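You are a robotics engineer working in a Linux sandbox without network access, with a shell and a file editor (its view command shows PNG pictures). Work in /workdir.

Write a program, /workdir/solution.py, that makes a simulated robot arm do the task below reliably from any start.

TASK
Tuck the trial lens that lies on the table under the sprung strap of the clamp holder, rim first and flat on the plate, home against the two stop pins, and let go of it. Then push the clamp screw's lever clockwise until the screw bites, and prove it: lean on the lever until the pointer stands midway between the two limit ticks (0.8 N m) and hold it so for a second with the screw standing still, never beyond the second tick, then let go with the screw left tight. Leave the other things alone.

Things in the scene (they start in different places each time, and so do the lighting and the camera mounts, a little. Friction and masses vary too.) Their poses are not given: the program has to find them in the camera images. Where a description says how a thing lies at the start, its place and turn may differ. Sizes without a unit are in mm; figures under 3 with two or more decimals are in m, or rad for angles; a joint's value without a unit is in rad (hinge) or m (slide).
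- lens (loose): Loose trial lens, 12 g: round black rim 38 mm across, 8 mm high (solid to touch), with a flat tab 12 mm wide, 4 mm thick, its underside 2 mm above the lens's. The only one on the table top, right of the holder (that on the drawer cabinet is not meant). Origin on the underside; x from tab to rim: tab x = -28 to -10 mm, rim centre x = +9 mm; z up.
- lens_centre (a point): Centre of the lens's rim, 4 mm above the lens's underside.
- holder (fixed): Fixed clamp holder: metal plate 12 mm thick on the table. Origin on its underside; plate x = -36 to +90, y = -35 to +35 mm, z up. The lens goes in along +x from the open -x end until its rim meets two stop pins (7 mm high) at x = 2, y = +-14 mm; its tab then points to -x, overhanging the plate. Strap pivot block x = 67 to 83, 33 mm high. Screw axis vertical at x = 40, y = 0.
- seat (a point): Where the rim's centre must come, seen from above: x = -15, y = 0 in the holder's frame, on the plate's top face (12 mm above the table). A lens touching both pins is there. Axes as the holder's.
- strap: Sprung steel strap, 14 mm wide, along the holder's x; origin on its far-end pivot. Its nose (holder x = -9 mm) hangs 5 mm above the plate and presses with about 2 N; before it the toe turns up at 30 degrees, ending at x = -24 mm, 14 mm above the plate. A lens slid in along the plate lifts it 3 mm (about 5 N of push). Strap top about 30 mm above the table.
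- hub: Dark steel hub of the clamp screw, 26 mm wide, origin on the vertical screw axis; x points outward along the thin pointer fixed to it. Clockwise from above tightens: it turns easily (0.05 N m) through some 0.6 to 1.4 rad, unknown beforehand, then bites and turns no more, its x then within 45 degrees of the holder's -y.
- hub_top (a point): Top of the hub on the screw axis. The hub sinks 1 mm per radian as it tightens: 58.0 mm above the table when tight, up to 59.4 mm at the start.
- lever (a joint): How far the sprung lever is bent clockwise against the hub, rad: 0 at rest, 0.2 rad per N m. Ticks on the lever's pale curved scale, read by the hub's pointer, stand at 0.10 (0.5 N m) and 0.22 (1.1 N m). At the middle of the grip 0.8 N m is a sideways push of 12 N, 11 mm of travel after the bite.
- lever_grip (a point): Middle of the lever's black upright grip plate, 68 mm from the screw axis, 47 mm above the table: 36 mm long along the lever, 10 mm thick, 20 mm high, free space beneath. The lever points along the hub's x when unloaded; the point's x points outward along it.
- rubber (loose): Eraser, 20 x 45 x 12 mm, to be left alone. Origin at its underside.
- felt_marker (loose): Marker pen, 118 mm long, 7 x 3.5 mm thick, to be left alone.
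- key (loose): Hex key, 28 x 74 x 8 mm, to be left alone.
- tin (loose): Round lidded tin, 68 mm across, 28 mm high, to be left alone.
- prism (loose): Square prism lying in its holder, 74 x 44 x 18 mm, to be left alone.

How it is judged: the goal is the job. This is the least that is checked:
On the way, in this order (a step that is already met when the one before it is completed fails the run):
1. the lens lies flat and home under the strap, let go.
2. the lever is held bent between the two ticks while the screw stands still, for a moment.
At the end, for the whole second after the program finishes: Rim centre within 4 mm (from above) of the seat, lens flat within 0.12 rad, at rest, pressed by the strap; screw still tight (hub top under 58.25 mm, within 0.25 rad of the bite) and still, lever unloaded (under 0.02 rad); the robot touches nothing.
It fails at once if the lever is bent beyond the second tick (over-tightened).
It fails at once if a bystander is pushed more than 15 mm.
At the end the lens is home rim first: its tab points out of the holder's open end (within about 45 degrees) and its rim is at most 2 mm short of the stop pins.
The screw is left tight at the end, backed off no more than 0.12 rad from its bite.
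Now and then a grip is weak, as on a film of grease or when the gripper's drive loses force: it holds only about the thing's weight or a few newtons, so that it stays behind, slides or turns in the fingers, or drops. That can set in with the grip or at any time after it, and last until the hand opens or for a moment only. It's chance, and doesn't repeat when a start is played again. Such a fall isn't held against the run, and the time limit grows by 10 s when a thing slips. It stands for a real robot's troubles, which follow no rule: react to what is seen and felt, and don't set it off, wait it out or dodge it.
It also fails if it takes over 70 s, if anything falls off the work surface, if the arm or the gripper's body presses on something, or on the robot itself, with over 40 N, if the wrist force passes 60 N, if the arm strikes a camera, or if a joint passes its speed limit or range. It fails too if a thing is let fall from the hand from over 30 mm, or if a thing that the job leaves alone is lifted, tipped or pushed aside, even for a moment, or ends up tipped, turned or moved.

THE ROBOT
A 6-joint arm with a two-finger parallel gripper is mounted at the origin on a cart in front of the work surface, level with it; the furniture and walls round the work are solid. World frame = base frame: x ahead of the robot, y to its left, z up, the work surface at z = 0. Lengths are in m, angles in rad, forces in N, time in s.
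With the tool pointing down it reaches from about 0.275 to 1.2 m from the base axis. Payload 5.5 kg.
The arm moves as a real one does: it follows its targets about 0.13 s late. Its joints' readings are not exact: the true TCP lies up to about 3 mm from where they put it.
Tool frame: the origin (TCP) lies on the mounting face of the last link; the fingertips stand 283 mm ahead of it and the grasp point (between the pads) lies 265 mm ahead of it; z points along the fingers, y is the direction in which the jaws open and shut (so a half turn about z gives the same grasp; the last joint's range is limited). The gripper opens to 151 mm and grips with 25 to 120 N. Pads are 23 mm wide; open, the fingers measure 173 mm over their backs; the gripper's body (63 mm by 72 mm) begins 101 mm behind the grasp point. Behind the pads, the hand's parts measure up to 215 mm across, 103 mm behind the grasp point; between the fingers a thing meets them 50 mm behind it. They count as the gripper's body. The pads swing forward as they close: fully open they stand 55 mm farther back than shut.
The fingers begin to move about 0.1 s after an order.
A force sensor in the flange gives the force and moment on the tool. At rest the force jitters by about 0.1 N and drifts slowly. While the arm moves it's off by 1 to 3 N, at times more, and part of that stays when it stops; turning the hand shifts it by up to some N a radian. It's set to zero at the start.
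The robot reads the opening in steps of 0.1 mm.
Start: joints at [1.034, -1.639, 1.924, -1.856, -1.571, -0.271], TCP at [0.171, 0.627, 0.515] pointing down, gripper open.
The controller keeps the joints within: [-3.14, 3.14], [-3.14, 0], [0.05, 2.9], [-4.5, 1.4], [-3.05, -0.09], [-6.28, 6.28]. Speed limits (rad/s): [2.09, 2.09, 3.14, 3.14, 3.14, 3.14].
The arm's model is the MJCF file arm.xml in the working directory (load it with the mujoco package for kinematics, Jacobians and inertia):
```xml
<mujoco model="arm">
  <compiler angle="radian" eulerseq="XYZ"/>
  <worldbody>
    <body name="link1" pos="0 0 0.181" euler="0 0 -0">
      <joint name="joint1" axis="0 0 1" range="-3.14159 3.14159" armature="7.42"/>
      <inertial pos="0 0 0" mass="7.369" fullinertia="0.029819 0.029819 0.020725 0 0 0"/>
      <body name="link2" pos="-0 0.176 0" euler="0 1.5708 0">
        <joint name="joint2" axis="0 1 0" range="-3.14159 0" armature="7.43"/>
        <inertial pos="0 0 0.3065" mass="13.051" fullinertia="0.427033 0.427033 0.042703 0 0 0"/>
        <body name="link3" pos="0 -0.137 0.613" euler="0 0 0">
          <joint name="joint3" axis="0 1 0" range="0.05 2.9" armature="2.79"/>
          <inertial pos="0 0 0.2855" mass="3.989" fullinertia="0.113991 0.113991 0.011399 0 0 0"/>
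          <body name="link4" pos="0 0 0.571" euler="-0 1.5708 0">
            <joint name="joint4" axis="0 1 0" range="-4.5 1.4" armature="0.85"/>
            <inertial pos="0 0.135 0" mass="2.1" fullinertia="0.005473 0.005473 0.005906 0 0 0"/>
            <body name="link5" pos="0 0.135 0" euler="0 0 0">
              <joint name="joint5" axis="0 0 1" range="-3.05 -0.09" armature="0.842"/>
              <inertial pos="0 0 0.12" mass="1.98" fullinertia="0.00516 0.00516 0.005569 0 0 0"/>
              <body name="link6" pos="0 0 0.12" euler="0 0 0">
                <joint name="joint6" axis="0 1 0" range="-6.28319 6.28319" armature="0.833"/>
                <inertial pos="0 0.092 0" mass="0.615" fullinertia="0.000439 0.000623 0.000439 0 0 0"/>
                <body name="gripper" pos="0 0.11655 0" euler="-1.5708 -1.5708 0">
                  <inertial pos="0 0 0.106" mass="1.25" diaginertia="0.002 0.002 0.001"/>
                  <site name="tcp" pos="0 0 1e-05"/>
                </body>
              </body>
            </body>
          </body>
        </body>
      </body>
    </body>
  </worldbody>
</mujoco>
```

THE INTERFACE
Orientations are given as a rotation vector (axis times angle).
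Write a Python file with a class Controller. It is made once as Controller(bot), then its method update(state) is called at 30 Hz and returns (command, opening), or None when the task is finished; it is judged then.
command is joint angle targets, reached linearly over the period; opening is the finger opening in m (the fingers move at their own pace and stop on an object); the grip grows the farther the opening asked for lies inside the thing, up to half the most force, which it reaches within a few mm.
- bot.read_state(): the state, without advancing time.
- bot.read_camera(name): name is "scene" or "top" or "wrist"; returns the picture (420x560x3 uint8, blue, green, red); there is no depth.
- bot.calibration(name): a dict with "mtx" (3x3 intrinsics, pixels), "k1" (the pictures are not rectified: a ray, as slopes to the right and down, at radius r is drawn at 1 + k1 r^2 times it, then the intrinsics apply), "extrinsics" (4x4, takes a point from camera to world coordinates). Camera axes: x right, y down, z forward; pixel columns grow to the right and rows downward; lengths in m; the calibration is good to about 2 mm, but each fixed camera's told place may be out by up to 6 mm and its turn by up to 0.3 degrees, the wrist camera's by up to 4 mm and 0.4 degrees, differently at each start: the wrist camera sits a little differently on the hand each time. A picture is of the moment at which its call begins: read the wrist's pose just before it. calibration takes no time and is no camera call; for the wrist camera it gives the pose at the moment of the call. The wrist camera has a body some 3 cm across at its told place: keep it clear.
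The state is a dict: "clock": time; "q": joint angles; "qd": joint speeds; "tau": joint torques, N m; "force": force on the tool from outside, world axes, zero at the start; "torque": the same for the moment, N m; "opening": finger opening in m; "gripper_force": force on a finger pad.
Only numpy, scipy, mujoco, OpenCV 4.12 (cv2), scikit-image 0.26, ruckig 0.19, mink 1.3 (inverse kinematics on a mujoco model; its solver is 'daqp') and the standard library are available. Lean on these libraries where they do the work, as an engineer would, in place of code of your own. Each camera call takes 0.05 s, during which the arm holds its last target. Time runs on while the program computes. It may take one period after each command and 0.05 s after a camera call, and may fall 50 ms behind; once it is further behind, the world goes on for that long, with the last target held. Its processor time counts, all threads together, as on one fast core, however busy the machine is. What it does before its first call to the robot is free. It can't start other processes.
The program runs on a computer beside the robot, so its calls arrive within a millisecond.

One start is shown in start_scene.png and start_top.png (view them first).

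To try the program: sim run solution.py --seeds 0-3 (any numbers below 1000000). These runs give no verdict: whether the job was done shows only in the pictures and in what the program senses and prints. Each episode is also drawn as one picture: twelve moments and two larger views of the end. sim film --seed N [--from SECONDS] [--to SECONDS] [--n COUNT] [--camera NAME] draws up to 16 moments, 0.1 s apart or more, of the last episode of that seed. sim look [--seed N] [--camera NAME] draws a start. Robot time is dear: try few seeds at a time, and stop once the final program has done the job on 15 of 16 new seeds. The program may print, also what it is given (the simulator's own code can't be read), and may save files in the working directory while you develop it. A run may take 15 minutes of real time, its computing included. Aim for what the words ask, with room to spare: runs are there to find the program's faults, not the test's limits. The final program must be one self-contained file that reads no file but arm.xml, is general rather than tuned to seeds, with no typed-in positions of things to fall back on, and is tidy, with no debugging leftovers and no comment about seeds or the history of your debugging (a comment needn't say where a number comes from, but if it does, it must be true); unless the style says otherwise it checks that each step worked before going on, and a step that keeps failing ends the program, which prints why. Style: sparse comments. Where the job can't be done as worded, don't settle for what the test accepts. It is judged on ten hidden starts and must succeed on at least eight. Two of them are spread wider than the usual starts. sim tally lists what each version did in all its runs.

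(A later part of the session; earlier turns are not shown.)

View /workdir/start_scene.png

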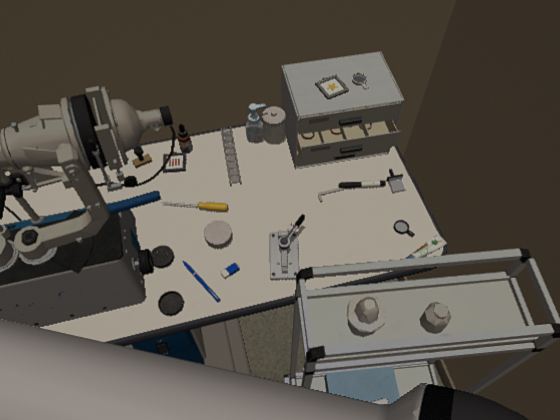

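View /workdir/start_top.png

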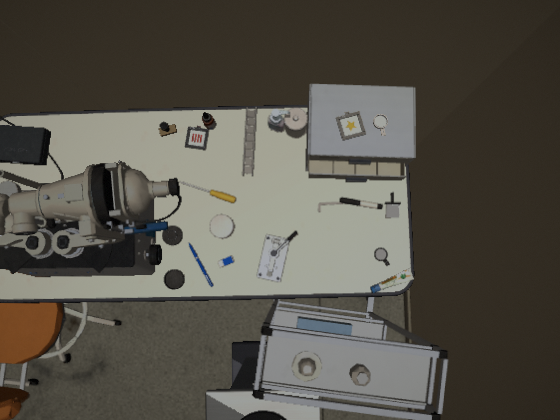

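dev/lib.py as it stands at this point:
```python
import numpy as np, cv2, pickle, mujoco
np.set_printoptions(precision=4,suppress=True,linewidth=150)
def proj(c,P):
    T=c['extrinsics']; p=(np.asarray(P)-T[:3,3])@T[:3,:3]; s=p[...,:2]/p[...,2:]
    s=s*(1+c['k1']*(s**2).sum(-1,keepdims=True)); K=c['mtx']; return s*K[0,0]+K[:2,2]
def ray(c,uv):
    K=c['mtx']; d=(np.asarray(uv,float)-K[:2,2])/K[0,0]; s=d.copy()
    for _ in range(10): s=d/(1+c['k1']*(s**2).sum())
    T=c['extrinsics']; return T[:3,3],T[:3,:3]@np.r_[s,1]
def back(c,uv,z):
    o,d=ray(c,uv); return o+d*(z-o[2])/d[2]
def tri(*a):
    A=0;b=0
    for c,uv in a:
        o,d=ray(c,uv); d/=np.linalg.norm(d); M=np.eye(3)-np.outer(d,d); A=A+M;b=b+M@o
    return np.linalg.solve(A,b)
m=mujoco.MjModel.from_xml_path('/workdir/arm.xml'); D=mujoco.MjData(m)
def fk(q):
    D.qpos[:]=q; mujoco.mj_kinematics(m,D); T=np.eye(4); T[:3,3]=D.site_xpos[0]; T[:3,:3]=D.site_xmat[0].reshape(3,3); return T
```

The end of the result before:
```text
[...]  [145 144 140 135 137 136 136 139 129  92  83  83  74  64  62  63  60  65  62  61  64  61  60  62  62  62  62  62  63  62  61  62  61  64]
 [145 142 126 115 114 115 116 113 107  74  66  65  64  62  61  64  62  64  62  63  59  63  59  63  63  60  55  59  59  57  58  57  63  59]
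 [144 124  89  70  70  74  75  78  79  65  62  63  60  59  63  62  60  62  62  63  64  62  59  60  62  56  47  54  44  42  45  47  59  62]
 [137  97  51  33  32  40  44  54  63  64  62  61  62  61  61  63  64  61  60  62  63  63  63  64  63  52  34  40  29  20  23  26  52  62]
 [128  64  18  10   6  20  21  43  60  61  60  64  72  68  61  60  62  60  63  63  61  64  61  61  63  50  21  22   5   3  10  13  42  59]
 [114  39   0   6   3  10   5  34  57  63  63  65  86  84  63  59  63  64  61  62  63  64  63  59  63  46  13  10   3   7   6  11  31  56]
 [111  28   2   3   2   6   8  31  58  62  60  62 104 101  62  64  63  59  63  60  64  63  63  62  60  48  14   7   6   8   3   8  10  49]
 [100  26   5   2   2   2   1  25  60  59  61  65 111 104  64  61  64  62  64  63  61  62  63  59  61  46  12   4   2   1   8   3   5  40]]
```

```bash
cd /workdir/dev; cat > dist.py <<'E'
from lib import *
d=pickle.load(open('s0_0.pkl','rb')); I0,c=d['top']
g0=cv2.cvtColor(I0,cv2.COLOR_BGR2GRAY); sift=cv2.SIFT_create(contrastThreshold=.01); up=lambda g:cv2.resize(cv2.equalizeHist(g),None,fx=2,fy=2)
k0,d0=sift.detectAndCompute(up(g0),None)
X,Y=np.meshgrid(np.arange(.80,.30,-.002),np.arange(.2,-.46,-.002),indexing='ij'); uv=proj(c,np.dstack([X,Y,0*X+.005]))
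out=[]
for i in [1,2,3,4]+list(range(7,31)):
    I=cv2.imread(f'../pics/look_{i}.png'); k,dd=sift.detectAndCompute(up(cv2.cvtColor(I,cv2.COLOR_BGR2GRAY)),None)
    M=[a for a,b in cv2.BFMatcher().knnMatch(d0,dd,k=2) if a.distance<.75*b.distance]
    H,_=cv2.estimateAffine2D(np.array([k0[a.queryIdx].pt for a in M])/2,np.array([k[a.trainIdx].pt for a in M])/2,ransacReprojThreshold=2)
    w=(uv@H[:,:2].T+H[:,2]).astype('f4'); out.append(cv2.cvtColor(cv2.remap(I,w[...,0],w[...,1],cv2.INTER_CUBIC),cv2.COLOR_BGR2GRAY)*1.)
    out[-1]/=np.median(out[-1][60:180,60:300])
m_=cv2.resize((np.clip(np.min(out,0),0,1)*255).astype('u1'),None,fx=4,fy=4,interpolation=cv2.INTER_CUBIC); m_=cv2.cvtColor(m_,cv2.COLOR_GRAY2BGR)
for x in np.arange(.35,.8,.05): v=int((.8-x)/.0005); cv2.line(m_,(0,v),(1320,v),(0,0,255),1); cv2.putText(m_,f'{x:.2f}',(0,v),0,.6,(0,0,255),2)
for y in np.arange(-.4,.2,.1): v=int((.2-y)/.0005); cv2.line(m_,(v,0),(v,1000),(0,0,255),1); cv2.putText(m_,f'{y:.2f}',(v,20),0,.6,(0,0,255),2)
cv2.imwrite('m.png',m_)
log,pics=pickle.load(open('p1_0.pkl','rb'))
W=[p for p in pics if p[0]=='wrist']
I=cv2.resize((255*(W[0][1]/255.)**.6).astype('u1'),None,fx=3,fy=3,interpolation=cv2.INTER_CUBIC)
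for P in [(.3512,-.0287,.2425),(.2809,-.4377,.2444),(.2054,-.0053,.2436),(.3512,-.0287,.1),(.316,-.233,.243)]:
    u=proj(W[0][2],P); print(u); cv2.circle(I,tuple(int(a) for a in u*3+1),6,(0,0,255),2)
cv2.imwrite('m2.png',I)
E
python dist.py
```

View /workdir/dev/m.png

View /workdir/dev/m2.png

```text
[231.9479 369.8625]
[637.7168 408.0028]
[220.1749 467.7619]
[250.5553 276.0651]
[457.437  395.4799]
```

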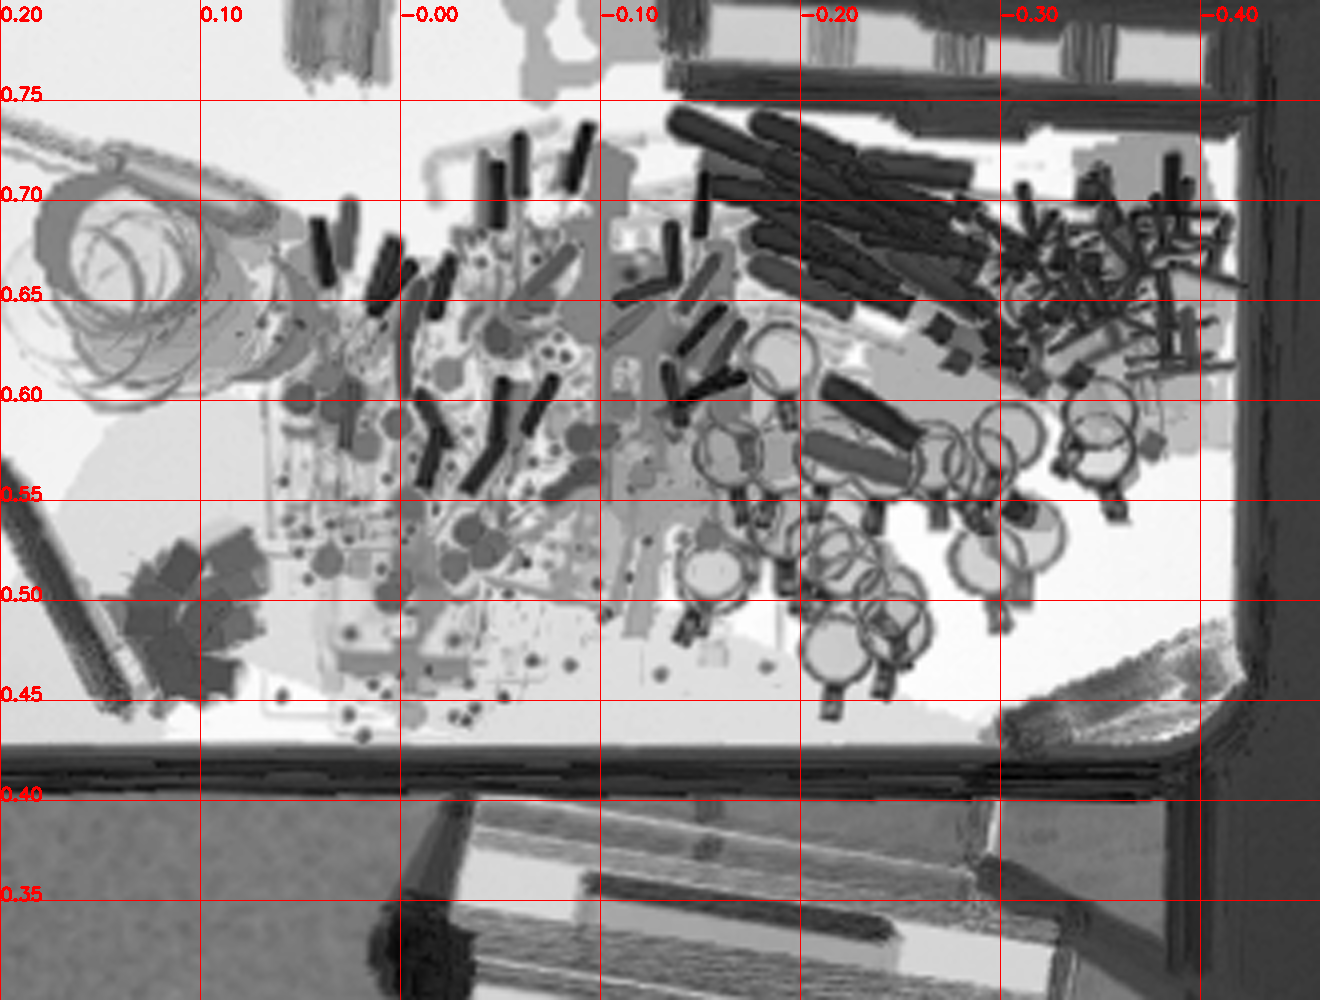

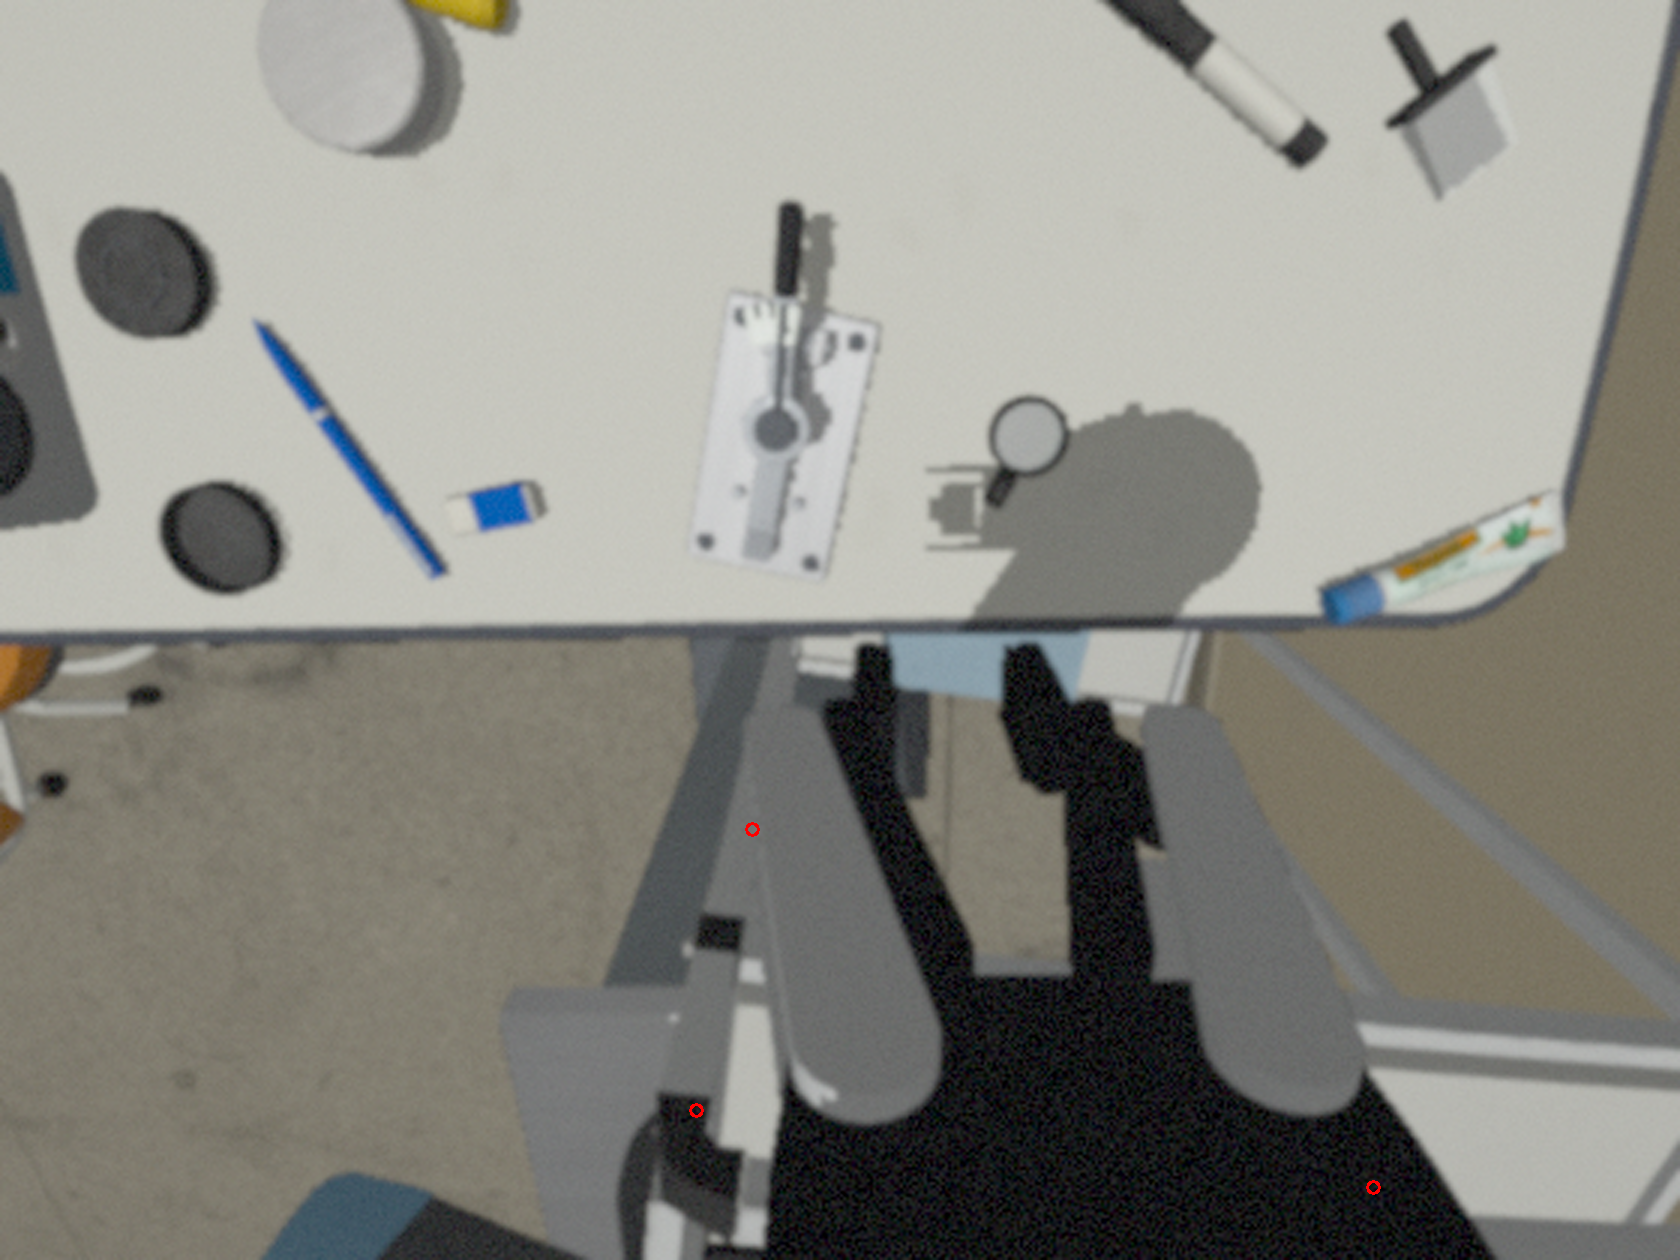

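```bash
cd /workdir; cat > solution.py <<'E'
"""Tuck the trial lens under the clamp's strap, then tighten and prove the clamp screw."""
from collections import deque
from dataclasses import dataclass, replace

import cv2
import mink
import mujoco
import numpy as np
from ruckig import InputParameter, Ruckig, Synchronization, Trajectory
from scipy.ndimage import map_coordinates, maximum_filter
from scipy.optimize import least_squares
from scipy.spatial.transform import Rotation

DT = 1 / 30
UP = np.array([0.0, 0.0, 1.0])

# Hand. A pose is (x, y, z, yaw, pitch) of the point between the shut fingertips.
TOOL_LENGTH = 0.283
PAD_HALF_WIDTH, PAD_THICKNESS = 0.0115, 0.0075
OPEN, GRIP = 0.026, 0.006
OPEN_RISE, GRIP_RISE = 0.0012, 0.0003  # how far the fingertips stand back at these openings
BODY_HEIGHT, BODY_HALF_DEPTH, CAMERA_REACH = 0.119, 0.034, 0.115

# Cell.
ENTRY = (0.42, 0.02, 0.32, 0.0, 0.0)
SURVEY = (0.46, -0.13, 0.20, 0.0, 0.0)
WORK_AREA = ((0.39, -0.43), (0.76, 0.20))
TROLLEY_X = 0.368  # low down, the hand stays ahead of this

# Lens, from the centre of its rim.
RIM_RADIUS, RIM_HEIGHT, TAB_WIDTH, TAB_END = 0.019, 0.008, 0.012, 0.037
GRASP_BACK, TIP_GAP = 0.0325, 0.0012

# Holder, in its own frame.
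PLATE_TOP = 0.012
PLATE_MIN, PLATE_MAX = np.array([-0.036, -0.035]), np.array([0.090, 0.035])
SCREWS = np.array([(x, y, 0.0127) for x in (-0.026, 0.080) for y in (-0.026, 0.026)])
HUB = np.array([0.040, 0.0, 0.055])
SEAT_X, MOUTH_X = -0.015, -0.047

# Lever.
GRIP_RADIUS, GRIP_Z, GRIP_HALF_THICKNESS = 0.068, 0.047, 0.005
PUSH_Z = 0.042
BEND_PER_NM, PROOF_TORQUE = 0.2, 0.8


class Failure(Exception):
    """The job cannot go on."""


def heading(angle):
    angle = np.asarray(angle, float)
    return np.stack([np.cos(angle), np.sin(angle), np.zeros_like(angle)], -1)


def circle(count):
    return heading(np.arange(count) * 2 * np.pi / count)


def wrap(angle):
    return (angle + np.pi) % (2 * np.pi) - np.pi


def attitude(yaw, pitch=0.0):
    return Rotation.from_euler("ZY", [yaw, pitch]).as_matrix()


def distance_to_segment(points, a, b):
    along = np.clip((points - a) @ (b - a) / max((b - a) @ (b - a), 1e-12), 0, 1)
    return np.linalg.norm(points - a - along[..., None] * (b - a), axis=-1)


@dataclass
class Place:
    """A level frame: origin and turn about the vertical."""
    origin: np.ndarray
    yaw: float

    def world(self, points):
        return self.origin + np.asarray(points) @ self.axes().T

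    def local(self, points):
        return (np.asarray(points) - self.origin) @ self.axes()

    def axes(self):
        c, s = np.cos(self.yaw), np.sin(self.yaw)
        return np.array([[c, -s, 0], [s, c, 0], [0, 0, 1]])


@dataclass
class View:
    """A picture with its camera; `shade` is log brightness, so shadows leave contrasts unchanged."""
    grey: np.ndarray
    shade: np.ndarray
    mtx: np.ndarray
    k1: float
    axes: np.ndarray
    origin: np.ndarray

    def project(self, points):
        p = (points - self.origin) @ self.axes
        slope = p[..., :2] / np.maximum(p[..., 2:], 1e-3)
        gain = 1 + self.k1 * np.minimum((slope ** 2).sum(-1, keepdims=True), 4)
        return slope * gain * self.mtx.diagonal()[:2] + self.mtx[:2, 2]

    def sample(self, points):
        return read_pixels(self.shade, self.project(points))

    def seen_from(self, origin, axes):
        return replace(self, axes=axes.T @ self.axes, origin=(self.origin - origin) @ axes)

    def plan(self, low, high, z, step):
        """The level plane at height z as an image, and the point that each of its cells shows."""
        x, y = np.meshgrid(np.arange(low[0], high[0], step), np.arange(low[1], high[1], step), indexing="ij")
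        points = np.dstack([x, y, np.full_like(x, z)])
        pixels = self.project(points).astype(np.float32)
        return cv2.remap(self.shade, pixels, None, cv2.INTER_LINEAR, borderMode=cv2.BORDER_REPLICATE), points

    def edges(self, starts, directions, reach):
        """How far from each start, along its direction, dark turns to light; and how sharply."""
        steps = np.arange(-reach, reach, 0.0002)
        profile = self.sample(starts[:, None] + steps[:, None] * directions[:, None])
        rise = cv2.GaussianBlur(np.gradient(profile, axis=1), (11, 1), 2.0)
        return steps[rise.argmax(1)], rise.max(1) * 5

    def outline(self, centre, radius, height, reach):
        """Fit a dark upright cylinder: its centre, its radius and the share of its outline that fits."""
        rays = circle(48)
        for _ in range(2):
            sight = self.origin - centre
            radii = radius + np.abs(rays @ sight) / sight[2] * height / 2
            offsets, rise = self.edges(centre + radii[:, None] * rays, rays, reach)
            design = np.c_[rays[:, :2], np.ones(len(rays))]
            weight = np.clip(rise / 0.3, 0, 1)
            fit = least_squares(lambda x: (design @ x - offsets * 1e3) * weight, np.zeros(3),
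                                lambda x: design * weight[:, None], loss="cauchy", f_scale=0.3)
            centre = centre + np.r_[fit.x[:2] / 1e3, 0]
        return centre, radius + fit.x[2] / 1e3, np.mean((np.abs(fit.fun) < 0.5) & (weight > 0.5))


def read_pixels(image, pixels):
    return map_coordinates(image, [pixels[..., 1], pixels[..., 0]], order=1, mode="nearest")


def shifted(image, offset, step):
    return np.roll(image, tuple(-np.round(offset[:2] / step).astype(int)), (0, 1))


def aim_camera(view, opening):
    """The camera's sideways offset that puts the pads where they are seen. `view` is in the hand's frame."""
    inner, front = opening / 2, PAD_HALF_WIDTH - 0.0007
    run = np.linspace(0, 1, 8)[:, None]
    borders = [((front, side * (inner + 0.0015), OPEN_RISE) + run * (0, side * 0.004, 0), (0, -1)) for side in (-1, 1)]
    borders.append(((front, inner, 0.006) + run * (0, 0, 0.012), (1, 0)))
    borders.append(((front - 0.003, -inner, OPEN_RISE) + run * (-0.012, 0, 0), (-1, 0)))
    pixels = np.concatenate([view.project(points) for points, _ in borders])
    outward = np.repeat([normal for _, normal in borders], len(run), axis=0)
    shift = np.zeros(2)
    for image, span, step in ((view.shade, 12, 0.5), (view.grey, 1.2, 0.1)):
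        trials = shift + np.mgrid[-span:span:step, -span:span:step].reshape(2, -1).T
        at = pixels + trials[:, None]
        contrast = read_pixels(image, at + outward) - read_pixels(image, at - outward)
        shift = trials[contrast.mean(1).argmax()]
    if np.median(read_pixels(view.shade, pixels + shift + 2 * outward)
                 - read_pixels(view.shade, pixels + shift - 2 * outward)) < 0.5:
        raise Failure("the fingertips cannot be made out in the wrist camera")
    depth = (np.array([front, 0, 0]) - view.origin) @ view.axes[:, 2]
    return np.r_[-shift * depth / view.mtx[0, 0], 0]


def spot_contrast(view, centres, radius):
    around = view.sample(centres[..., None, :] + radius * circle(8))
    within = view.sample(centres[..., None, :] + 0.3 * radius * circle(4))
    return np.sort(around, -1)[..., 1] - within.mean(-1)


def find_holder(view):
    """Search the work area for the plate's four dark screw heads and the hub."""
    step = 0.0012
    plan, points = view.plan(*WORK_AREA, SCREWS[0, 2], step)
    plan = cv2.GaussianBlur(plan, (0, 0), 1.0)
    spots = np.min([shifted(plan, 0.0065 * ray, step) for ray in circle(8)], 0) - plan
    peaks = (spots == maximum_filter(spots, 7)) & (spots > 0.15)
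    found = points[peaks][np.argsort(-spots[peaks])[:40]]
    guesses = []
    for i, j in zip(*np.triu_indices(4, 1)):
        model, seen = SCREWS[j] - SCREWS[i], found[None] - found[:, None]
        for a, b in np.argwhere(np.abs(np.linalg.norm(seen, axis=-1) - np.linalg.norm(model)) < 0.004):
            yaw = wrap(np.arctan2(seen[a, b, 1], seen[a, b, 0]) - np.arctan2(model[1], model[0]))
            middle = Place(np.zeros(3), yaw).world((SCREWS[i] + SCREWS[j]) / 2)
            guesses.append(Place((found[a] + found[b]) / 2 - middle, yaw))
    if not guesses:
        return None
    score = np.clip(spot_contrast(view, np.array([g.world(SCREWS) for g in guesses]), 0.0065), 0, 0.6).sum(1)
    score += np.clip(spot_contrast(view, np.array([g.world(HUB) for g in guesses]), 0.013), 0, 0.6)
    return next(filter(None, (fit_holder(view, guesses[i]) for i in np.argsort(-score)[:3])), None)


def fit_holder(view, guess):
    """Refine the holder's place from its screw heads. Its origin comes out at the table's height."""
    nearby = np.c_[np.mgrid[-0.008:0.0081:0.001, -0.008:0.0081:0.001].reshape(2, -1).T, np.zeros(289)]
    screws = guess.world(SCREWS)
    shift = nearby[np.clip(spot_contrast(view, screws + nearby[:, None], 0.0065), 0, 1).sum(1).argmax()]
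    fits = [view.outline(screw + shift, 0.0037, 0.0, 0.0026) for screw in screws]
    good = [i for i, (_, radius, share) in enumerate(fits) if share > 0.7 and 0.0028 < radius < 0.0046]
    if len(good) < 3:
        return None
    pixels = view.project(np.array([fits[i][0] for i in good]))

    def misfit(x):
        return (view.project(Place(x[:3], x[3]).world(SCREWS[good])) - pixels).ravel()

    fit = least_squares(misfit, np.r_[guess.origin + shift, guess.yaw], x_scale=0.001)
    if np.abs(fit.fun).max() > 1.0 or abs(fit.x[2]) > 0.012:
        return None
    sight = Place(fit.x[:3], fit.x[3]).world((SEAT_X, 0, PLATE_TOP)) - view.origin
    return Place(fit.x[:3] + sight * (guess.origin[2] - fit.x[2]) / sight[2], fit.x[3])


def find_rim(view, low, high, level):
    """The centre of the dark ring within a box, for a lens lying at the given level."""
    step, margin = 0.0012, 22
    plan, points = view.plan(np.subtract(low, margin * step), np.add(high, margin * step), level + RIM_HEIGHT / 2, step)
    score = np.zeros_like(plan)
    for ray in circle(20):
        inside, ring, outside = (shifted(plan, radius * ray, step) for radius in (0.0125, 0.0178, 0.0235))
        score += np.clip(np.minimum(inside, outside) - ring, -0.2, 0.7) / 20
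    score, points = score[margin:-margin, margin:-margin], points[margin:-margin, margin:-margin]
    if score.max() < 0.25:
        return None
    centre, radius, share = view.outline(points.reshape(-1, 3)[score.argmax()], RIM_RADIUS, RIM_HEIGHT, 0.0035)
    return centre if share > 0.4 and abs(radius - RIM_RADIUS) < 0.0025 else None


def bar_angle(view, centre, angle, radii, half_width):
    """Refine the direction of a dark bar that points away from `centre`."""
    for _ in range(2):
        across = np.tile(heading(angle + np.pi / 2), (len(radii), 1))
        spine = centre + radii[:, None] * heading(angle)
        left, right = (view.edges(spine + s * half_width * across, s * across, 0.0045)[0] for s in (1, -1))
        angle += np.median((left - right) / 2 / radii)
    return float(wrap(angle))


def find_lens(view, low, high, level):
    centre = find_rim(view, low, high, level)
    if centre is None:
        return None
    angles = np.arange(180) * np.pi / 90
    radii = np.linspace(0.023, 0.034, 8)
    spine = centre + radii[:, None, None] * heading(angles)
    strip = {y: view.sample(spine + y * heading(angles + np.pi / 2)) for y in (-0.010, -0.004, 0.004, 0.010)}
    contrast = np.minimum(strip[-0.010] - strip[-0.004], strip[0.010] - strip[0.004]).mean(0)
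    if contrast.max() < 0.2:
        return None
    return Place(centre, wrap(bar_angle(view, centre, angles[contrast.argmax()], radii, TAB_WIDTH / 2) + np.pi))


def find_lever(view, holder):
    """The lever's direction in the holder's frame."""
    view = view.seen_from(holder.origin, holder.axes())
    angles = np.radians(np.arange(-165.0, 65.0))
    score = 0
    for radii, z, side in ((np.linspace(0.054, 0.082, 10), 0.053, 0.010), (np.linspace(0.016, 0.036, 10), 0.056, 0.004)):
        spine = np.r_[HUB[:2], z] + radii[:, None, None] * heading(angles)
        flanks = [view.sample(spine + s * side * heading(angles + np.pi / 2)) for s in (1, -1)]
        score = score + np.clip(np.mean(flanks, 0) - view.sample(spine), -0.5, 1.5).mean(0)
    if score.max() < 0.9:
        raise Failure("the lever cannot be seen")
    return bar_angle(view, np.r_[HUB[:2], GRIP_Z], angles[score.argmax()], np.linspace(0.057, 0.079, 12), 0.006)


def profile(start, goal, speed, acceleration):
    """A jerk-limited straight move, one point per period."""
    plan, path = InputParameter(len(start)), Trajectory(len(start))
    plan.current_position, plan.target_position = list(start), list(goal)
    plan.max_velocity, plan.max_acceleration = list(speed), list(acceleration)
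    plan.max_jerk = [7 * a for a in acceleration]
    plan.synchronization = Synchronization.Phase
    Ruckig(len(start)).calculate(plan, path)
    for k in range(int(np.ceil(path.duration / DT))):
        yield np.array(path.at_time(min((k + 1) * DT, path.duration))[0])


def ramp(start, goal, speed):
    return (point[0] for point in profile([start], [goal], [speed], [10 * speed]))


class Controller:
    def __init__(self, bot):
        self.bot = bot
        model = mujoco.MjModel.from_xml_path("arm.xml")
        self.commanded, self.measured = mink.Configuration(model), mink.Configuration(model)
        self.task = mink.FrameTask("tcp", "site", position_cost=1.0, orientation_cost=1.0)
        self.state = bot.read_state()
        self.commanded.update(self.state["q"])
        self.pose = np.zeros(5)
        self.pose = self.actual_pose()
        self.opening = OPEN
        self.camera_offset = None
        self.table_z = None
        self.holder = self.lever = self.clear_spot = self.held = None
        self.job = self.run()

    def update(self, state):
        self.state = state
        try:
            next(self.job)
        except StopIteration:
            return None
        axes = attitude(*self.pose[3:])
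        self.task.set_target(mink.SE3.from_rotation_and_translation(
            mink.SO3.from_matrix(axes * (1, -1, -1)), self.pose[:3] + TOOL_LENGTH * axes[:, 2]))
        for _ in range(3):
            self.commanded.integrate_inplace(mink.solve_ik(self.commanded, [self.task], 1.0, "daqp", 1e-9), 1.0)
        return self.commanded.q.copy(), self.opening

    def report(self, text):
        print(f"{self.state['clock']:5.1f} s: {text}")

    def run(self):
        try:
            yield from self.move(ENTRY, 0.5)
            yield from self.seat_lens()
            yield from self.tighten()
            self.report("done")
        except Failure as why:
            self.report(f"giving up: {why}")

    # Motion and sensing

    def actual_pose(self):
        self.measured.update(self.state["q"])
        tool = self.measured.get_transform_frame_to_world("tcp", "site").as_matrix()
        yaw = self.pose[3] + wrap(np.arctan2(tool[1, 0], tool[0, 0]) - self.pose[3])
        return np.r_[tool[:3, 3] + TOOL_LENGTH * tool[:3, 2], yaw, -np.arcsin(tool[2, 0])]

    def follow(self, poses, stop=None):
        """Run through the poses. If `stop` fires, stay where the arm really is and return True."""
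        for self.pose in poses:
            yield
            if stop and stop():
                self.pose = self.actual_pose()
                return True
        return False

    def move(self, goal, speed=0.3, stop=None):
        poses = profile(self.pose, goal, [speed] * 3 + [1.8, 0.6], [1.0] * 3 + [4.0, 2.0])
        if stop:
            return (yield from self.follow(poses, stop)) or (yield from self.follow([np.array(goal)] * 5, stop))
        if (yield from self.follow(poses, lambda: np.linalg.norm(self.state["force"]) > 40)):
            raise Failure("the hand ran into something")
        return False

    def move_to_height(self, z, speed=0.3, stop=None):
        return (yield from self.move(np.r_[self.pose[:2], z, self.pose[3:]], speed, stop))

    def wait(self, seconds):
        for _ in range(round(seconds / DT)):
            yield

    def settle(self):
        for _ in range(20):
            yield
            if np.abs(self.actual_pose() - self.pose)[:3].max() < 0.0002 and np.abs(self.state["qd"]).max() < 0.01:
                return

    def wrench(self):
        return np.r_[self.state["force"], self.state["torque"]]

    def mean_wrench(self, periods=4):
        total = 0
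        for _ in range(periods):
            yield
            total = total + self.wrench()
        return total / periods

    def feel_down(self, z, speed, force):
        """Sink towards z; the height at which something was felt, or None."""
        yield from self.settle()
        zero = yield from self.mean_wrench(3)
        touched = yield from self.move_to_height(z, speed, lambda: self.state["force"][2] - zero[2] > force)
        return self.pose[2] if touched else None

    def set_fingers(self, opening):
        self.opening = opening
        yield from self.wait(0.25)
        for _ in range(30):
            before = self.state["opening"]
            yield
            if abs(self.state["opening"] - before) < 0.0001:
                return

    def look(self):
        yield from self.settle()
        self.state = self.bot.read_state()
        camera = self.bot.calibration("wrist")
        grey = cv2.cvtColor(self.bot.read_camera("wrist"), cv2.COLOR_BGR2GRAY).astype(np.float32)
        shade = np.log(cv2.GaussianBlur(grey, (0, 0), 0.5) + 8)
        mount = np.asarray(camera["extrinsics"])
        view = View(grey, shade, np.asarray(camera["mtx"]), camera["k1"], mount[:3, :3], mount[:3, 3])
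        return view if self.camera_offset is None else self.corrected(view)

    def corrected(self, view):
        return replace(view, origin=view.origin + view.axes @ self.camera_offset)

    def from_hand(self, view):
        pose = self.actual_pose()
        return view.seen_from(pose[:3], attitude(*pose[3:]))

    # The lens

    def seat_lens(self):
        lens = None
        for _ in range(6):
            if lens is None:
                lens = yield from self.survey()
            if not self.in_track(lens):
                lens = yield from self.examine(lens)
            if lens is None or not (yield from self.grasp(lens)):
                lens = None
                continue
            if not self.in_track(lens) and not (yield from self.bring_to_mouth(lens)):
                lens = None
                continue
            yield from self.slide_home()
            lens = yield from self.inspect_seat()
            if lens is not None and self.is_home(lens):
                return
        raise Failure("the lens could not be seated")

    def survey(self):
        """Find the holder, its lever and the lens from high above."""
        if self.pose[2] < 0.08:
            yield from self.move_to_height(0.08)
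        for offset in ((0, 0), (0.0, 0.07), (0.03, -0.08)):
            yield from self.move(SURVEY + np.r_[offset, 0, 0, 0], 0.4)
            view = yield from self.look()
            self.holder = self.holder or find_holder(view)
            lens = self.holder and self.locate_lens(view, *WORK_AREA)
            if lens:
                self.lever = find_lever(view, self.holder)
                return lens
        raise Failure("the lens cannot be found" if self.holder else "the holder cannot be found")

    def locate_lens(self, view, low, high):
        """The lens, its origin at the rim's centre, on the table or on the plate."""
        table = self.holder.origin[2]
        lens = find_lens(view, low, high, table)
        if lens is None or self.off_plate(lens.origin) < RIM_RADIUS:
            raised = find_lens(view, low, high, table + PLATE_TOP)
            if raised and self.off_plate(raised.origin) < 0:
                return raised
        return lens

    def off_plate(self, points):
        """The least distance of the points from the plate, seen from above; negative over it."""
        local = self.holder.local(points)[..., :2]
        beyond = np.maximum(PLATE_MIN - local, local - PLATE_MAX)
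        return np.min(np.linalg.norm(np.maximum(beyond, 0), axis=-1) + np.minimum(beyond.max(-1), 0))

    def in_track(self, lens):
        x, y, z = self.holder.local(lens.origin)
        return z > PLATE_TOP and x < SEAT_X + 0.004 and abs(y) < 0.008 and abs(wrap(lens.yaw - self.holder.yaw)) < 0.5

    def is_home(self, lens):
        return self.in_track(lens) and np.linalg.norm(self.holder.local(lens.origin)[:2] - (SEAT_X, 0)) < 0.0013

    def near_holder(self, lens):
        return self.off_plate(lens.origin) < RIM_RADIUS + 0.001 or self.off_plate(lens.world((-TAB_END, 0, 0))) < 0.006

    def over_tab(self, lens, z):
        pose = np.r_[lens.world((-GRASP_BACK, 0, 0))[:2], z, lens.yaw, 0.0]
        if pose[0] + min(-BODY_HALF_DEPTH, CAMERA_REACH * np.cos(lens.yaw)) < TROLLEY_X - 0.006:
            raise Failure("the lens lies too close to the trolley to be gripped")
        return pose

    def lever_clearance(self, start, goal):
        lever = self.holder.world(HUB + np.linspace(-0.01, 0.086, 12)[:, None] * heading(self.lever))
        return distance_to_segment(lever[:, :2], start[:2], goal[:2]).min()

    def examine(self, lens):
        """Look at the lens from close above; the first time, also check the camera against the fingertips."""
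        above = self.over_tab(lens, 0.075)
        yield from self.move(above, 0.4)
        view = yield from self.look()
        if self.camera_offset is None:
            self.camera_offset = aim_camera(self.from_hand(view), self.state["opening"])
            view = self.corrected(view)
            self.holder.origin[:2] += (view.axes @ self.camera_offset)[:2]
        lens = self.locate_lens(view, lens.origin - 0.015, lens.origin + 0.015)
        if lens and self.clear_spot is None:
            self.clear_spot = lens
        return lens

    def grasp(self, lens):
        """Grip the tab across its width, just clear of the surface, and note how the lens sits in the hand."""
        over = self.over_tab(lens, self.pose[2])
        if self.lever_clearance(over, over) < 0.03:
            raise Failure("the lens lies under the lever")
        yield from self.move(over)
        table = self.holder.origin[2]
        if self.in_track(lens):
            yield from self.move_to_height(table + PLATE_TOP + 0.008, 0.15)
            yield from self.feel_down(table + PLATE_TOP + TIP_GAP, 0.01, 3.0)
        else:
            crowded = self.near_holder(lens) or self.off_plate(over[:3]) < 0.03
            yield from self.move_to_height(table + (0.035 if crowded else 0.004), 0.2)
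            floor = lens.origin[2] - RIM_HEIGHT / 2
            if self.table_z is None:
                touch = yield from self.feel_down(-0.008, 0.004, 2.0)
                if touch is None:
                    raise Failure("the table was not felt")
                floor = self.table_z = self.holder.origin[2] = touch + OPEN_RISE
            else:
                touch = yield from self.feel_down(floor + TIP_GAP, 0.01, 3.0)
                floor = floor if touch is None else touch + OPEN_RISE
            yield from self.move_to_height(floor + TIP_GAP - GRIP_RISE)
        yield from self.set_fingers(GRIP)
        self.held = np.array([GRASP_BACK, 0, RIM_HEIGHT / 2 - TIP_GAP + GRIP_RISE])
        self.held = self.rim_in_hand((yield from self.look()))
        if self.held is None or abs(self.held[1]) > 0.004:
            self.report("the grip missed the tab")
            yield from self.set_fingers(OPEN)
            return False
        return True

    def gripping(self):
        return abs(self.state["opening"] - TAB_WIDTH) < 0.003

    def rim_in_hand(self, view):
        if not self.gripping():
            return None
        return find_rim(self.from_hand(view), self.held - 0.008, self.held + 0.008, self.held[2] - RIM_HEIGHT / 2)

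    def still_held(self, view):
        rim = self.rim_in_hand(view)
        return rim is not None and np.linalg.norm(rim - self.held) < 0.0008

    def holding_at(self, x, y, lift):
        """The pose that puts the rim at (x, y) of the holder, its front edge `lift` above the plate.

        Near the trolley the hand leans forward about that edge, and levels as it goes in.
        """
        edge = self.holder.world((x + RIM_RADIUS, y, PLATE_TOP + lift))
        in_hand = self.held + (RIM_RADIUS, 0, -RIM_HEIGHT / 2)
        upright = edge - attitude(self.holder.yaw) @ in_hand
        lean = (TROLLEY_X + BODY_HALF_DEPTH - upright[0]) / BODY_HEIGHT
        lean = max(0.0, min(lean, (SEAT_X - 0.005 - x) / BODY_HEIGHT))
        return np.r_[edge - attitude(self.holder.yaw, lean) @ in_hand, self.holder.yaw, lean]

    def carry(self, goal):
        """Go low, so that a slip does no harm, unless the lever is in the way."""
        if abs(goal[3] - self.pose[3]) > 1.2:
            yield from self.move_to_height(0.068)
            yield from self.move(np.r_[self.pose[:3], goal[3], 0.0])
        if self.lever_clearance(self.pose, goal) < 0.04:
            yield from self.move_to_height(0.068)
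            yield from self.move(np.r_[goal[:2], 0.068, goal[3:]])
        yield from self.move(goal)

    def bring_to_mouth(self, lens):
        """Lift the lens and land its rim on the plate's open end. If it is not held level, lay it down instead."""
        if self.near_holder(lens):
            self.report("the lens lies against the holder")
            yield from self.lay_down()
            return False
        yield from self.move_to_height(self.table_z + 0.024, 0.15)
        if self.still_held((yield from self.look())):
            side = np.sign(self.holder.local(self.pose[:3])[1])
            yield from self.carry(self.holding_at(MOUTH_X - 0.002, side * 0.03, 0.011))
            if self.gripping():
                yield from self.move(self.holding_at(MOUTH_X - 0.002, 0, 0.006))
            view = yield from self.look()
            if self.still_held(view):
                self.refit_holder(view)
                yield from self.move(self.holding_at(MOUTH_X, 0, 0.002))
                return True
        self.report("the lens slipped")
        yield from self.lay_down()
        return False

    def refit_holder(self, view):
        self.holder = fit_holder(view, self.holder)
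        if self.holder is None:
            raise Failure("the holder's screw heads cannot be made out")

    def lay_down(self):
        """Put whatever is still in the hand back where the lens first lay, and open."""
        if self.gripping():
            goal = self.over_tab(self.clear_spot, self.table_z + 0.024)
            if np.linalg.norm(goal[:2] - self.pose[:2]) > 0.02:
                yield from self.move(self.pose + np.r_[-0.004 * heading(self.holder.yaw), 0, 0], 0.05)
                yield from self.move_to_height(self.table_z + 0.04, 0.1)
                yield from self.carry(np.r_[goal[:2], self.pose[2], goal[3:]])
            yield from self.feel_down(self.table_z + TIP_GAP + 0.001, 0.02, 3.0)
        yield from self.set_fingers(OPEN)

    def slide_home(self):
        """Slide the held lens along the plate until the pins stop it, and let go."""
        def rim():
            return self.holder.local(self.pose[:3] + attitude(*self.pose[3:]) @ (self.held + (RIM_RADIUS, 0, -RIM_HEIGHT / 2)))

        if rim()[0] - RIM_RADIUS < MOUTH_X + 0.002:
            yield from self.feel_down(self.pose[2] - 0.0025, 0.003, 1.0)
            lift = rim()[2] - PLATE_TOP + 0.0002
        else:
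            lift = rim()[2] - PLATE_TOP
            yield from self.move(self.holding_at(min(rim()[0] - RIM_RADIUS, SEAT_X - 0.003), 0, lift), 0.01)
        zero = yield from self.mean_wrench(3)

        def push():
            return (zero[:3] - self.state["force"]) @ heading(self.holder.yaw)

        for x, speed, limit in ((SEAT_X - 0.0025, 0.015, 15.0), (SEAT_X + 0.006, 0.003, 8.0)):
            path = (self.holding_at(at, 0, lift) for at in ramp(rim()[0] - RIM_RADIUS, x, speed))
            if (yield from self.follow(path, lambda: push() > limit)):
                break
        self.report(f"pushed with {push():.1f} N, {1e3 * (rim()[0] - RIM_RADIUS - SEAT_X):+.1f} mm from the seat")
        yield from self.wait(0.2)
        yield from self.set_fingers(OPEN)

    def inspect_seat(self):
        yield from self.move_to_height(0.075, 0.2)
        view = yield from self.look()
        self.refit_holder(view)
        self.lever = find_lever(view, self.holder)
        seat = self.holder.world((SEAT_X, 0, 0))
        lens = self.locate_lens(view, seat - 0.03, seat + 0.03)
        if lens:
            x, y, _ = 1e3 * (self.holder.local(lens.origin) - (SEAT_X, 0, 0))
            self.report(f"the rim is seen at ({x:+.1f}, {y:+.1f}) mm from the seat")
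        return lens

    # The screw

    def behind_lever(self, angle, z=PUSH_Z):
        """The pose at which the back of a finger lies against the lever at this angle, the camera over the hub."""
        spot = HUB + GRIP_RADIUS * heading(angle) + (GRIP_HALF_THICKNESS + PAD_THICKNESS) * heading(angle + np.pi / 2)
        return np.r_[self.holder.world(np.r_[spot[:2], z]), self.holder.yaw + angle - np.pi, 0.0]

    def hand_angle(self):
        return self.actual_pose()[3] - self.holder.yaw + np.pi

    def screw_torque(self, wrench):
        arm = self.actual_pose()[:3] - self.holder.world(HUB)
        return wrench[5] + np.cross(arm, wrench[:3])[2]

    def swing(self, goal, speed, stop=None):
        start = self.pose[3] - self.holder.yaw + np.pi
        return (yield from self.follow(map(self.behind_lever, ramp(start, goal, speed)), stop))

    def tighten(self):
        self.opening = 0.0
        start = self.lever + 0.13
        yield from self.move(self.behind_lever(start, 0.075))
        yield from self.move(self.behind_lever(start, 0.063))
        if (yield from self.feel_down(self.behind_lever(start)[2], 0.025, 4.0)) is not None:
            raise Failure("the fingers met something beside the lever")
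        bite = yield from self.turn_until_bite()
        bite = yield from self.prove(bite)
        yield from self.swing(bite + 0.1, 0.25)
        yield from self.move_to_height(0.08, 0.15)
        rest = find_lever((yield from self.look()), self.holder)
        self.report(f"the lever rests {rest - bite:+.3f} rad from the bite")
        if abs(rest - bite) > 0.1:
            raise Failure("the screw did not stay tight")

    def turn_until_bite(self):
        """Sweep the lever round. The bite shows as a rise in torque much steeper than the sensor's drift."""
        zero = yield from self.mean_wrench()
        recent = deque(maxlen=10)

        def bitten():
            recent.append(self.screw_torque(self.wrench() - zero))
            return recent[-1] - np.median(list(recent)[:3]) > 0.25

        if not (yield from self.swing(np.radians(-150), 0.35, bitten)):
            raise Failure("the screw did not bite")
        return self.hand_angle() + BEND_PER_NM * (recent[-1] - np.median(list(recent)[:3]) + 0.05)

    def prove(self, bite):
        """Unload, zero the sensor, then lean on the lever and hold. Returns the angle of the bite."""
        yield from self.swing(bite + 0.04, 0.3)
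        yield from self.settle()
        zero = yield from self.mean_wrench(8)
        angle = bite - 0.10
        for _ in range(5):
            yield from self.swing(angle, 0.15, lambda: self.screw_torque(self.wrench() - zero) > 0.95)
            yield from self.settle()
            torque = self.screw_torque((yield from self.mean_wrench(5)) - zero)
            view = yield from self.look()
            self.report(f"{torque:.3f} N m at {bite - self.hand_angle():.3f}")
            if abs(torque - PROOF_TORQUE) < 0.03:
                break
            angle = self.hand_angle() - BEND_PER_NM * (PROOF_TORQUE - torque)
        else:
            raise Failure("the lever did not take the proof load")
        yield from self.wait(1.2)
        held = self.screw_torque((yield from self.mean_wrench(5)) - zero)
        self.report(f"held {held:.3f} N m")
        if abs(held - torque) > 0.08:
            raise Failure("the screw gave way under the proof load")
        return self.hand_angle() + BEND_PER_NM * held
E
cat > dev/wrap.py <<'E'

import pickle, os, time, traceback
_C=Controller
class Controller(_C):
    def __init__(s,bot):
        s._log=[]; s._views=[]; super().__init__(bot)
    def look(s):
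        v=yield from super().look()
        s._views.append(dict(v=dict(v.__dict__,shade=None,grey=v.grey.astype('u1')),t=s.state['clock'],pose=s.actual_pose(),op=s.state['opening'],off=s.camera_offset,holder=s.holder and (s.holder.origin.copy(),s.holder.yaw)))
        return v
    def rim_in_hand(s,view):
        r=super().rim_in_hand(view); s.report(f"  in hand {None if r is None else (r*1e3).round(2)} op {s.state['opening']:.4f} f {s.state['gripper_force']:.1f}"); return r
    def refit_holder(s,view):
        o=s.holder; super().refit_holder(view); s.report(f"  holder {s.holder.origin.round(4)} {s.holder.yaw:.3f} d {((s.holder.origin-o.origin)*1e3).round(1)} off {(s.camera_offset*1e3).round(1)}")
    def update(s,st):
        try: r=super().update(st)
        except Exception: print(traceback.format_exc()); r=None
        s._log.append((s.pose.copy(),s.actual_pose(),s.opening,st))
        if r is None:
            k=len(os.listdir('dev/logs')); pickle.dump((s._log,s._views),open(f'dev/logs/{k}_{os.getpid()}_{int(time.time()*1e3)%100000}.pkl','wb')); print('log',k,os.getpid())
        return r
E
mkdir -p dev/logs; cd dev; cat > t1.py <<'E'
import sys,time; sys.path.insert(0,'..')
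from solution import *
import pickle
from lib import fk
log,pics=pickle.load(open('p1_0.pkl','rb'))
H=None
for n,I,c,st in pics:
    if n!='wrist': continue
    g=cv2.cvtColor(I,cv2.COLOR_BGR2GRAY).astype('f4'); v=View(g,np.log(cv2.GaussianBlur(g,(0,0),.5)+8),c['mtx'],c['k1'],c['extrinsics'][:3,:3],c['extrinsics'][:3,3])
    t=time.time(); h=find_holder(v); t1=time.time(); l=find_lens(v,*WORK_AREA,0); t2=time.time()
    print(h,l,round(t1-t,2),round(t2-t1,2)); H=h or H
    try: print(' lever',find_lever(v,H))
    except Failure as e: print(e)
    if st['opening']>.02:
        T=fk(st['q']); print(' aim',1e3*aim_camera(v.seen_from(T[:3,3]+.283*T[:3,2],T[:3,:3]*(1,-1,-1)),st['opening']))
E
python t1.py
```

```text
Place(origin=array([ 0.4769, -0.0312,  0.    ]), yaw=np.float64(-0.2153500270064889)) Place(origin=array([ 0.5064, -0.156 ,  0.004 ]), yaw=-0.47027431616227666) 0.07 0.05
 lever 0.1151255522211092
 aim [ 0.7434 -1.9823  0.    ]
Place(origin=array([ 0.4787, -0.0313,  0.    ]), yaw=np.float64(-0.21565927093152218)) Place(origin=array([ 0.5076, -0.1559,  0.004 ]), yaw=-0.4536285652183132) 0.06 0.05
 lever 0.10471975511965992
 aim [ 0.9912 -1.4867  0.    ]
Place(origin=array([ 0.4787, -0.0308,  0.    ]), yaw=np.float64(-0.21657147449973588)) Place(origin=array([ 0.5082, -0.1554,  0.004 ]), yaw=-0.4560317093005821) 0.06 0.05
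 lever 0.10866780706771184
Place(origin=array([ 0.5308, -0.0448,  0.    ]), yaw=np.float64(2.9288357748661307)) None 0.05 0.04
the lever cannot be seen
Place(origin=array([ 0.4772, -0.0321,  0.    ]), yaw=np.float64(-0.21540107108120546)) Place(origin=array([ 0.5069, -0.1572,  0.004 ]), yaw=-2.1030898660064388) 0.1 0.07
 lever 0.1175907005993011
Place(origin=array([ 0.4767, -0.0311,  0.    ]), yaw=np.float64(-0.21608180784730482)) Place(origin=array([ 0.5061, -0.1558,  0.004 ]), yaw=-0.4600774775165295) 0.06 0.05
 lever 0.1235350397527224
 aim [ 0.9912 -1.4868  0.    ]
Place(origin=array([ 0.4751, -0.0307,  0.    ]), yaw=np.float64(-0.21885557489096236)) Place(origin=array([ 0.5048, -0.1554,  0.004 ]), yaw=-0.45027416473401516) 0.06 0.04
 lever -0.05094323507298881
Place(origin=array([ 0.4751, -0.0307,  0.    ]), yaw=np.float64(-0.2189484227551217)) Place(origin=array([ 0.5047, -0.1554,  0.004 ]), yaw=-0.45045791807498503) 0.05 0.05
 lever -0.013791125612601096
Place(origin=array([ 0.4751, -0.0307,  0.    ]), yaw=np.float64(-0.21888974525527113)) Place(origin=array([ 0.5048, -0.1554,  0.004 ]), yaw=-0.44671661015804176) 0.06 0.05
 lever -0.007098610902064095
 aim [ 0.6607 -1.0737  0.    ]
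```

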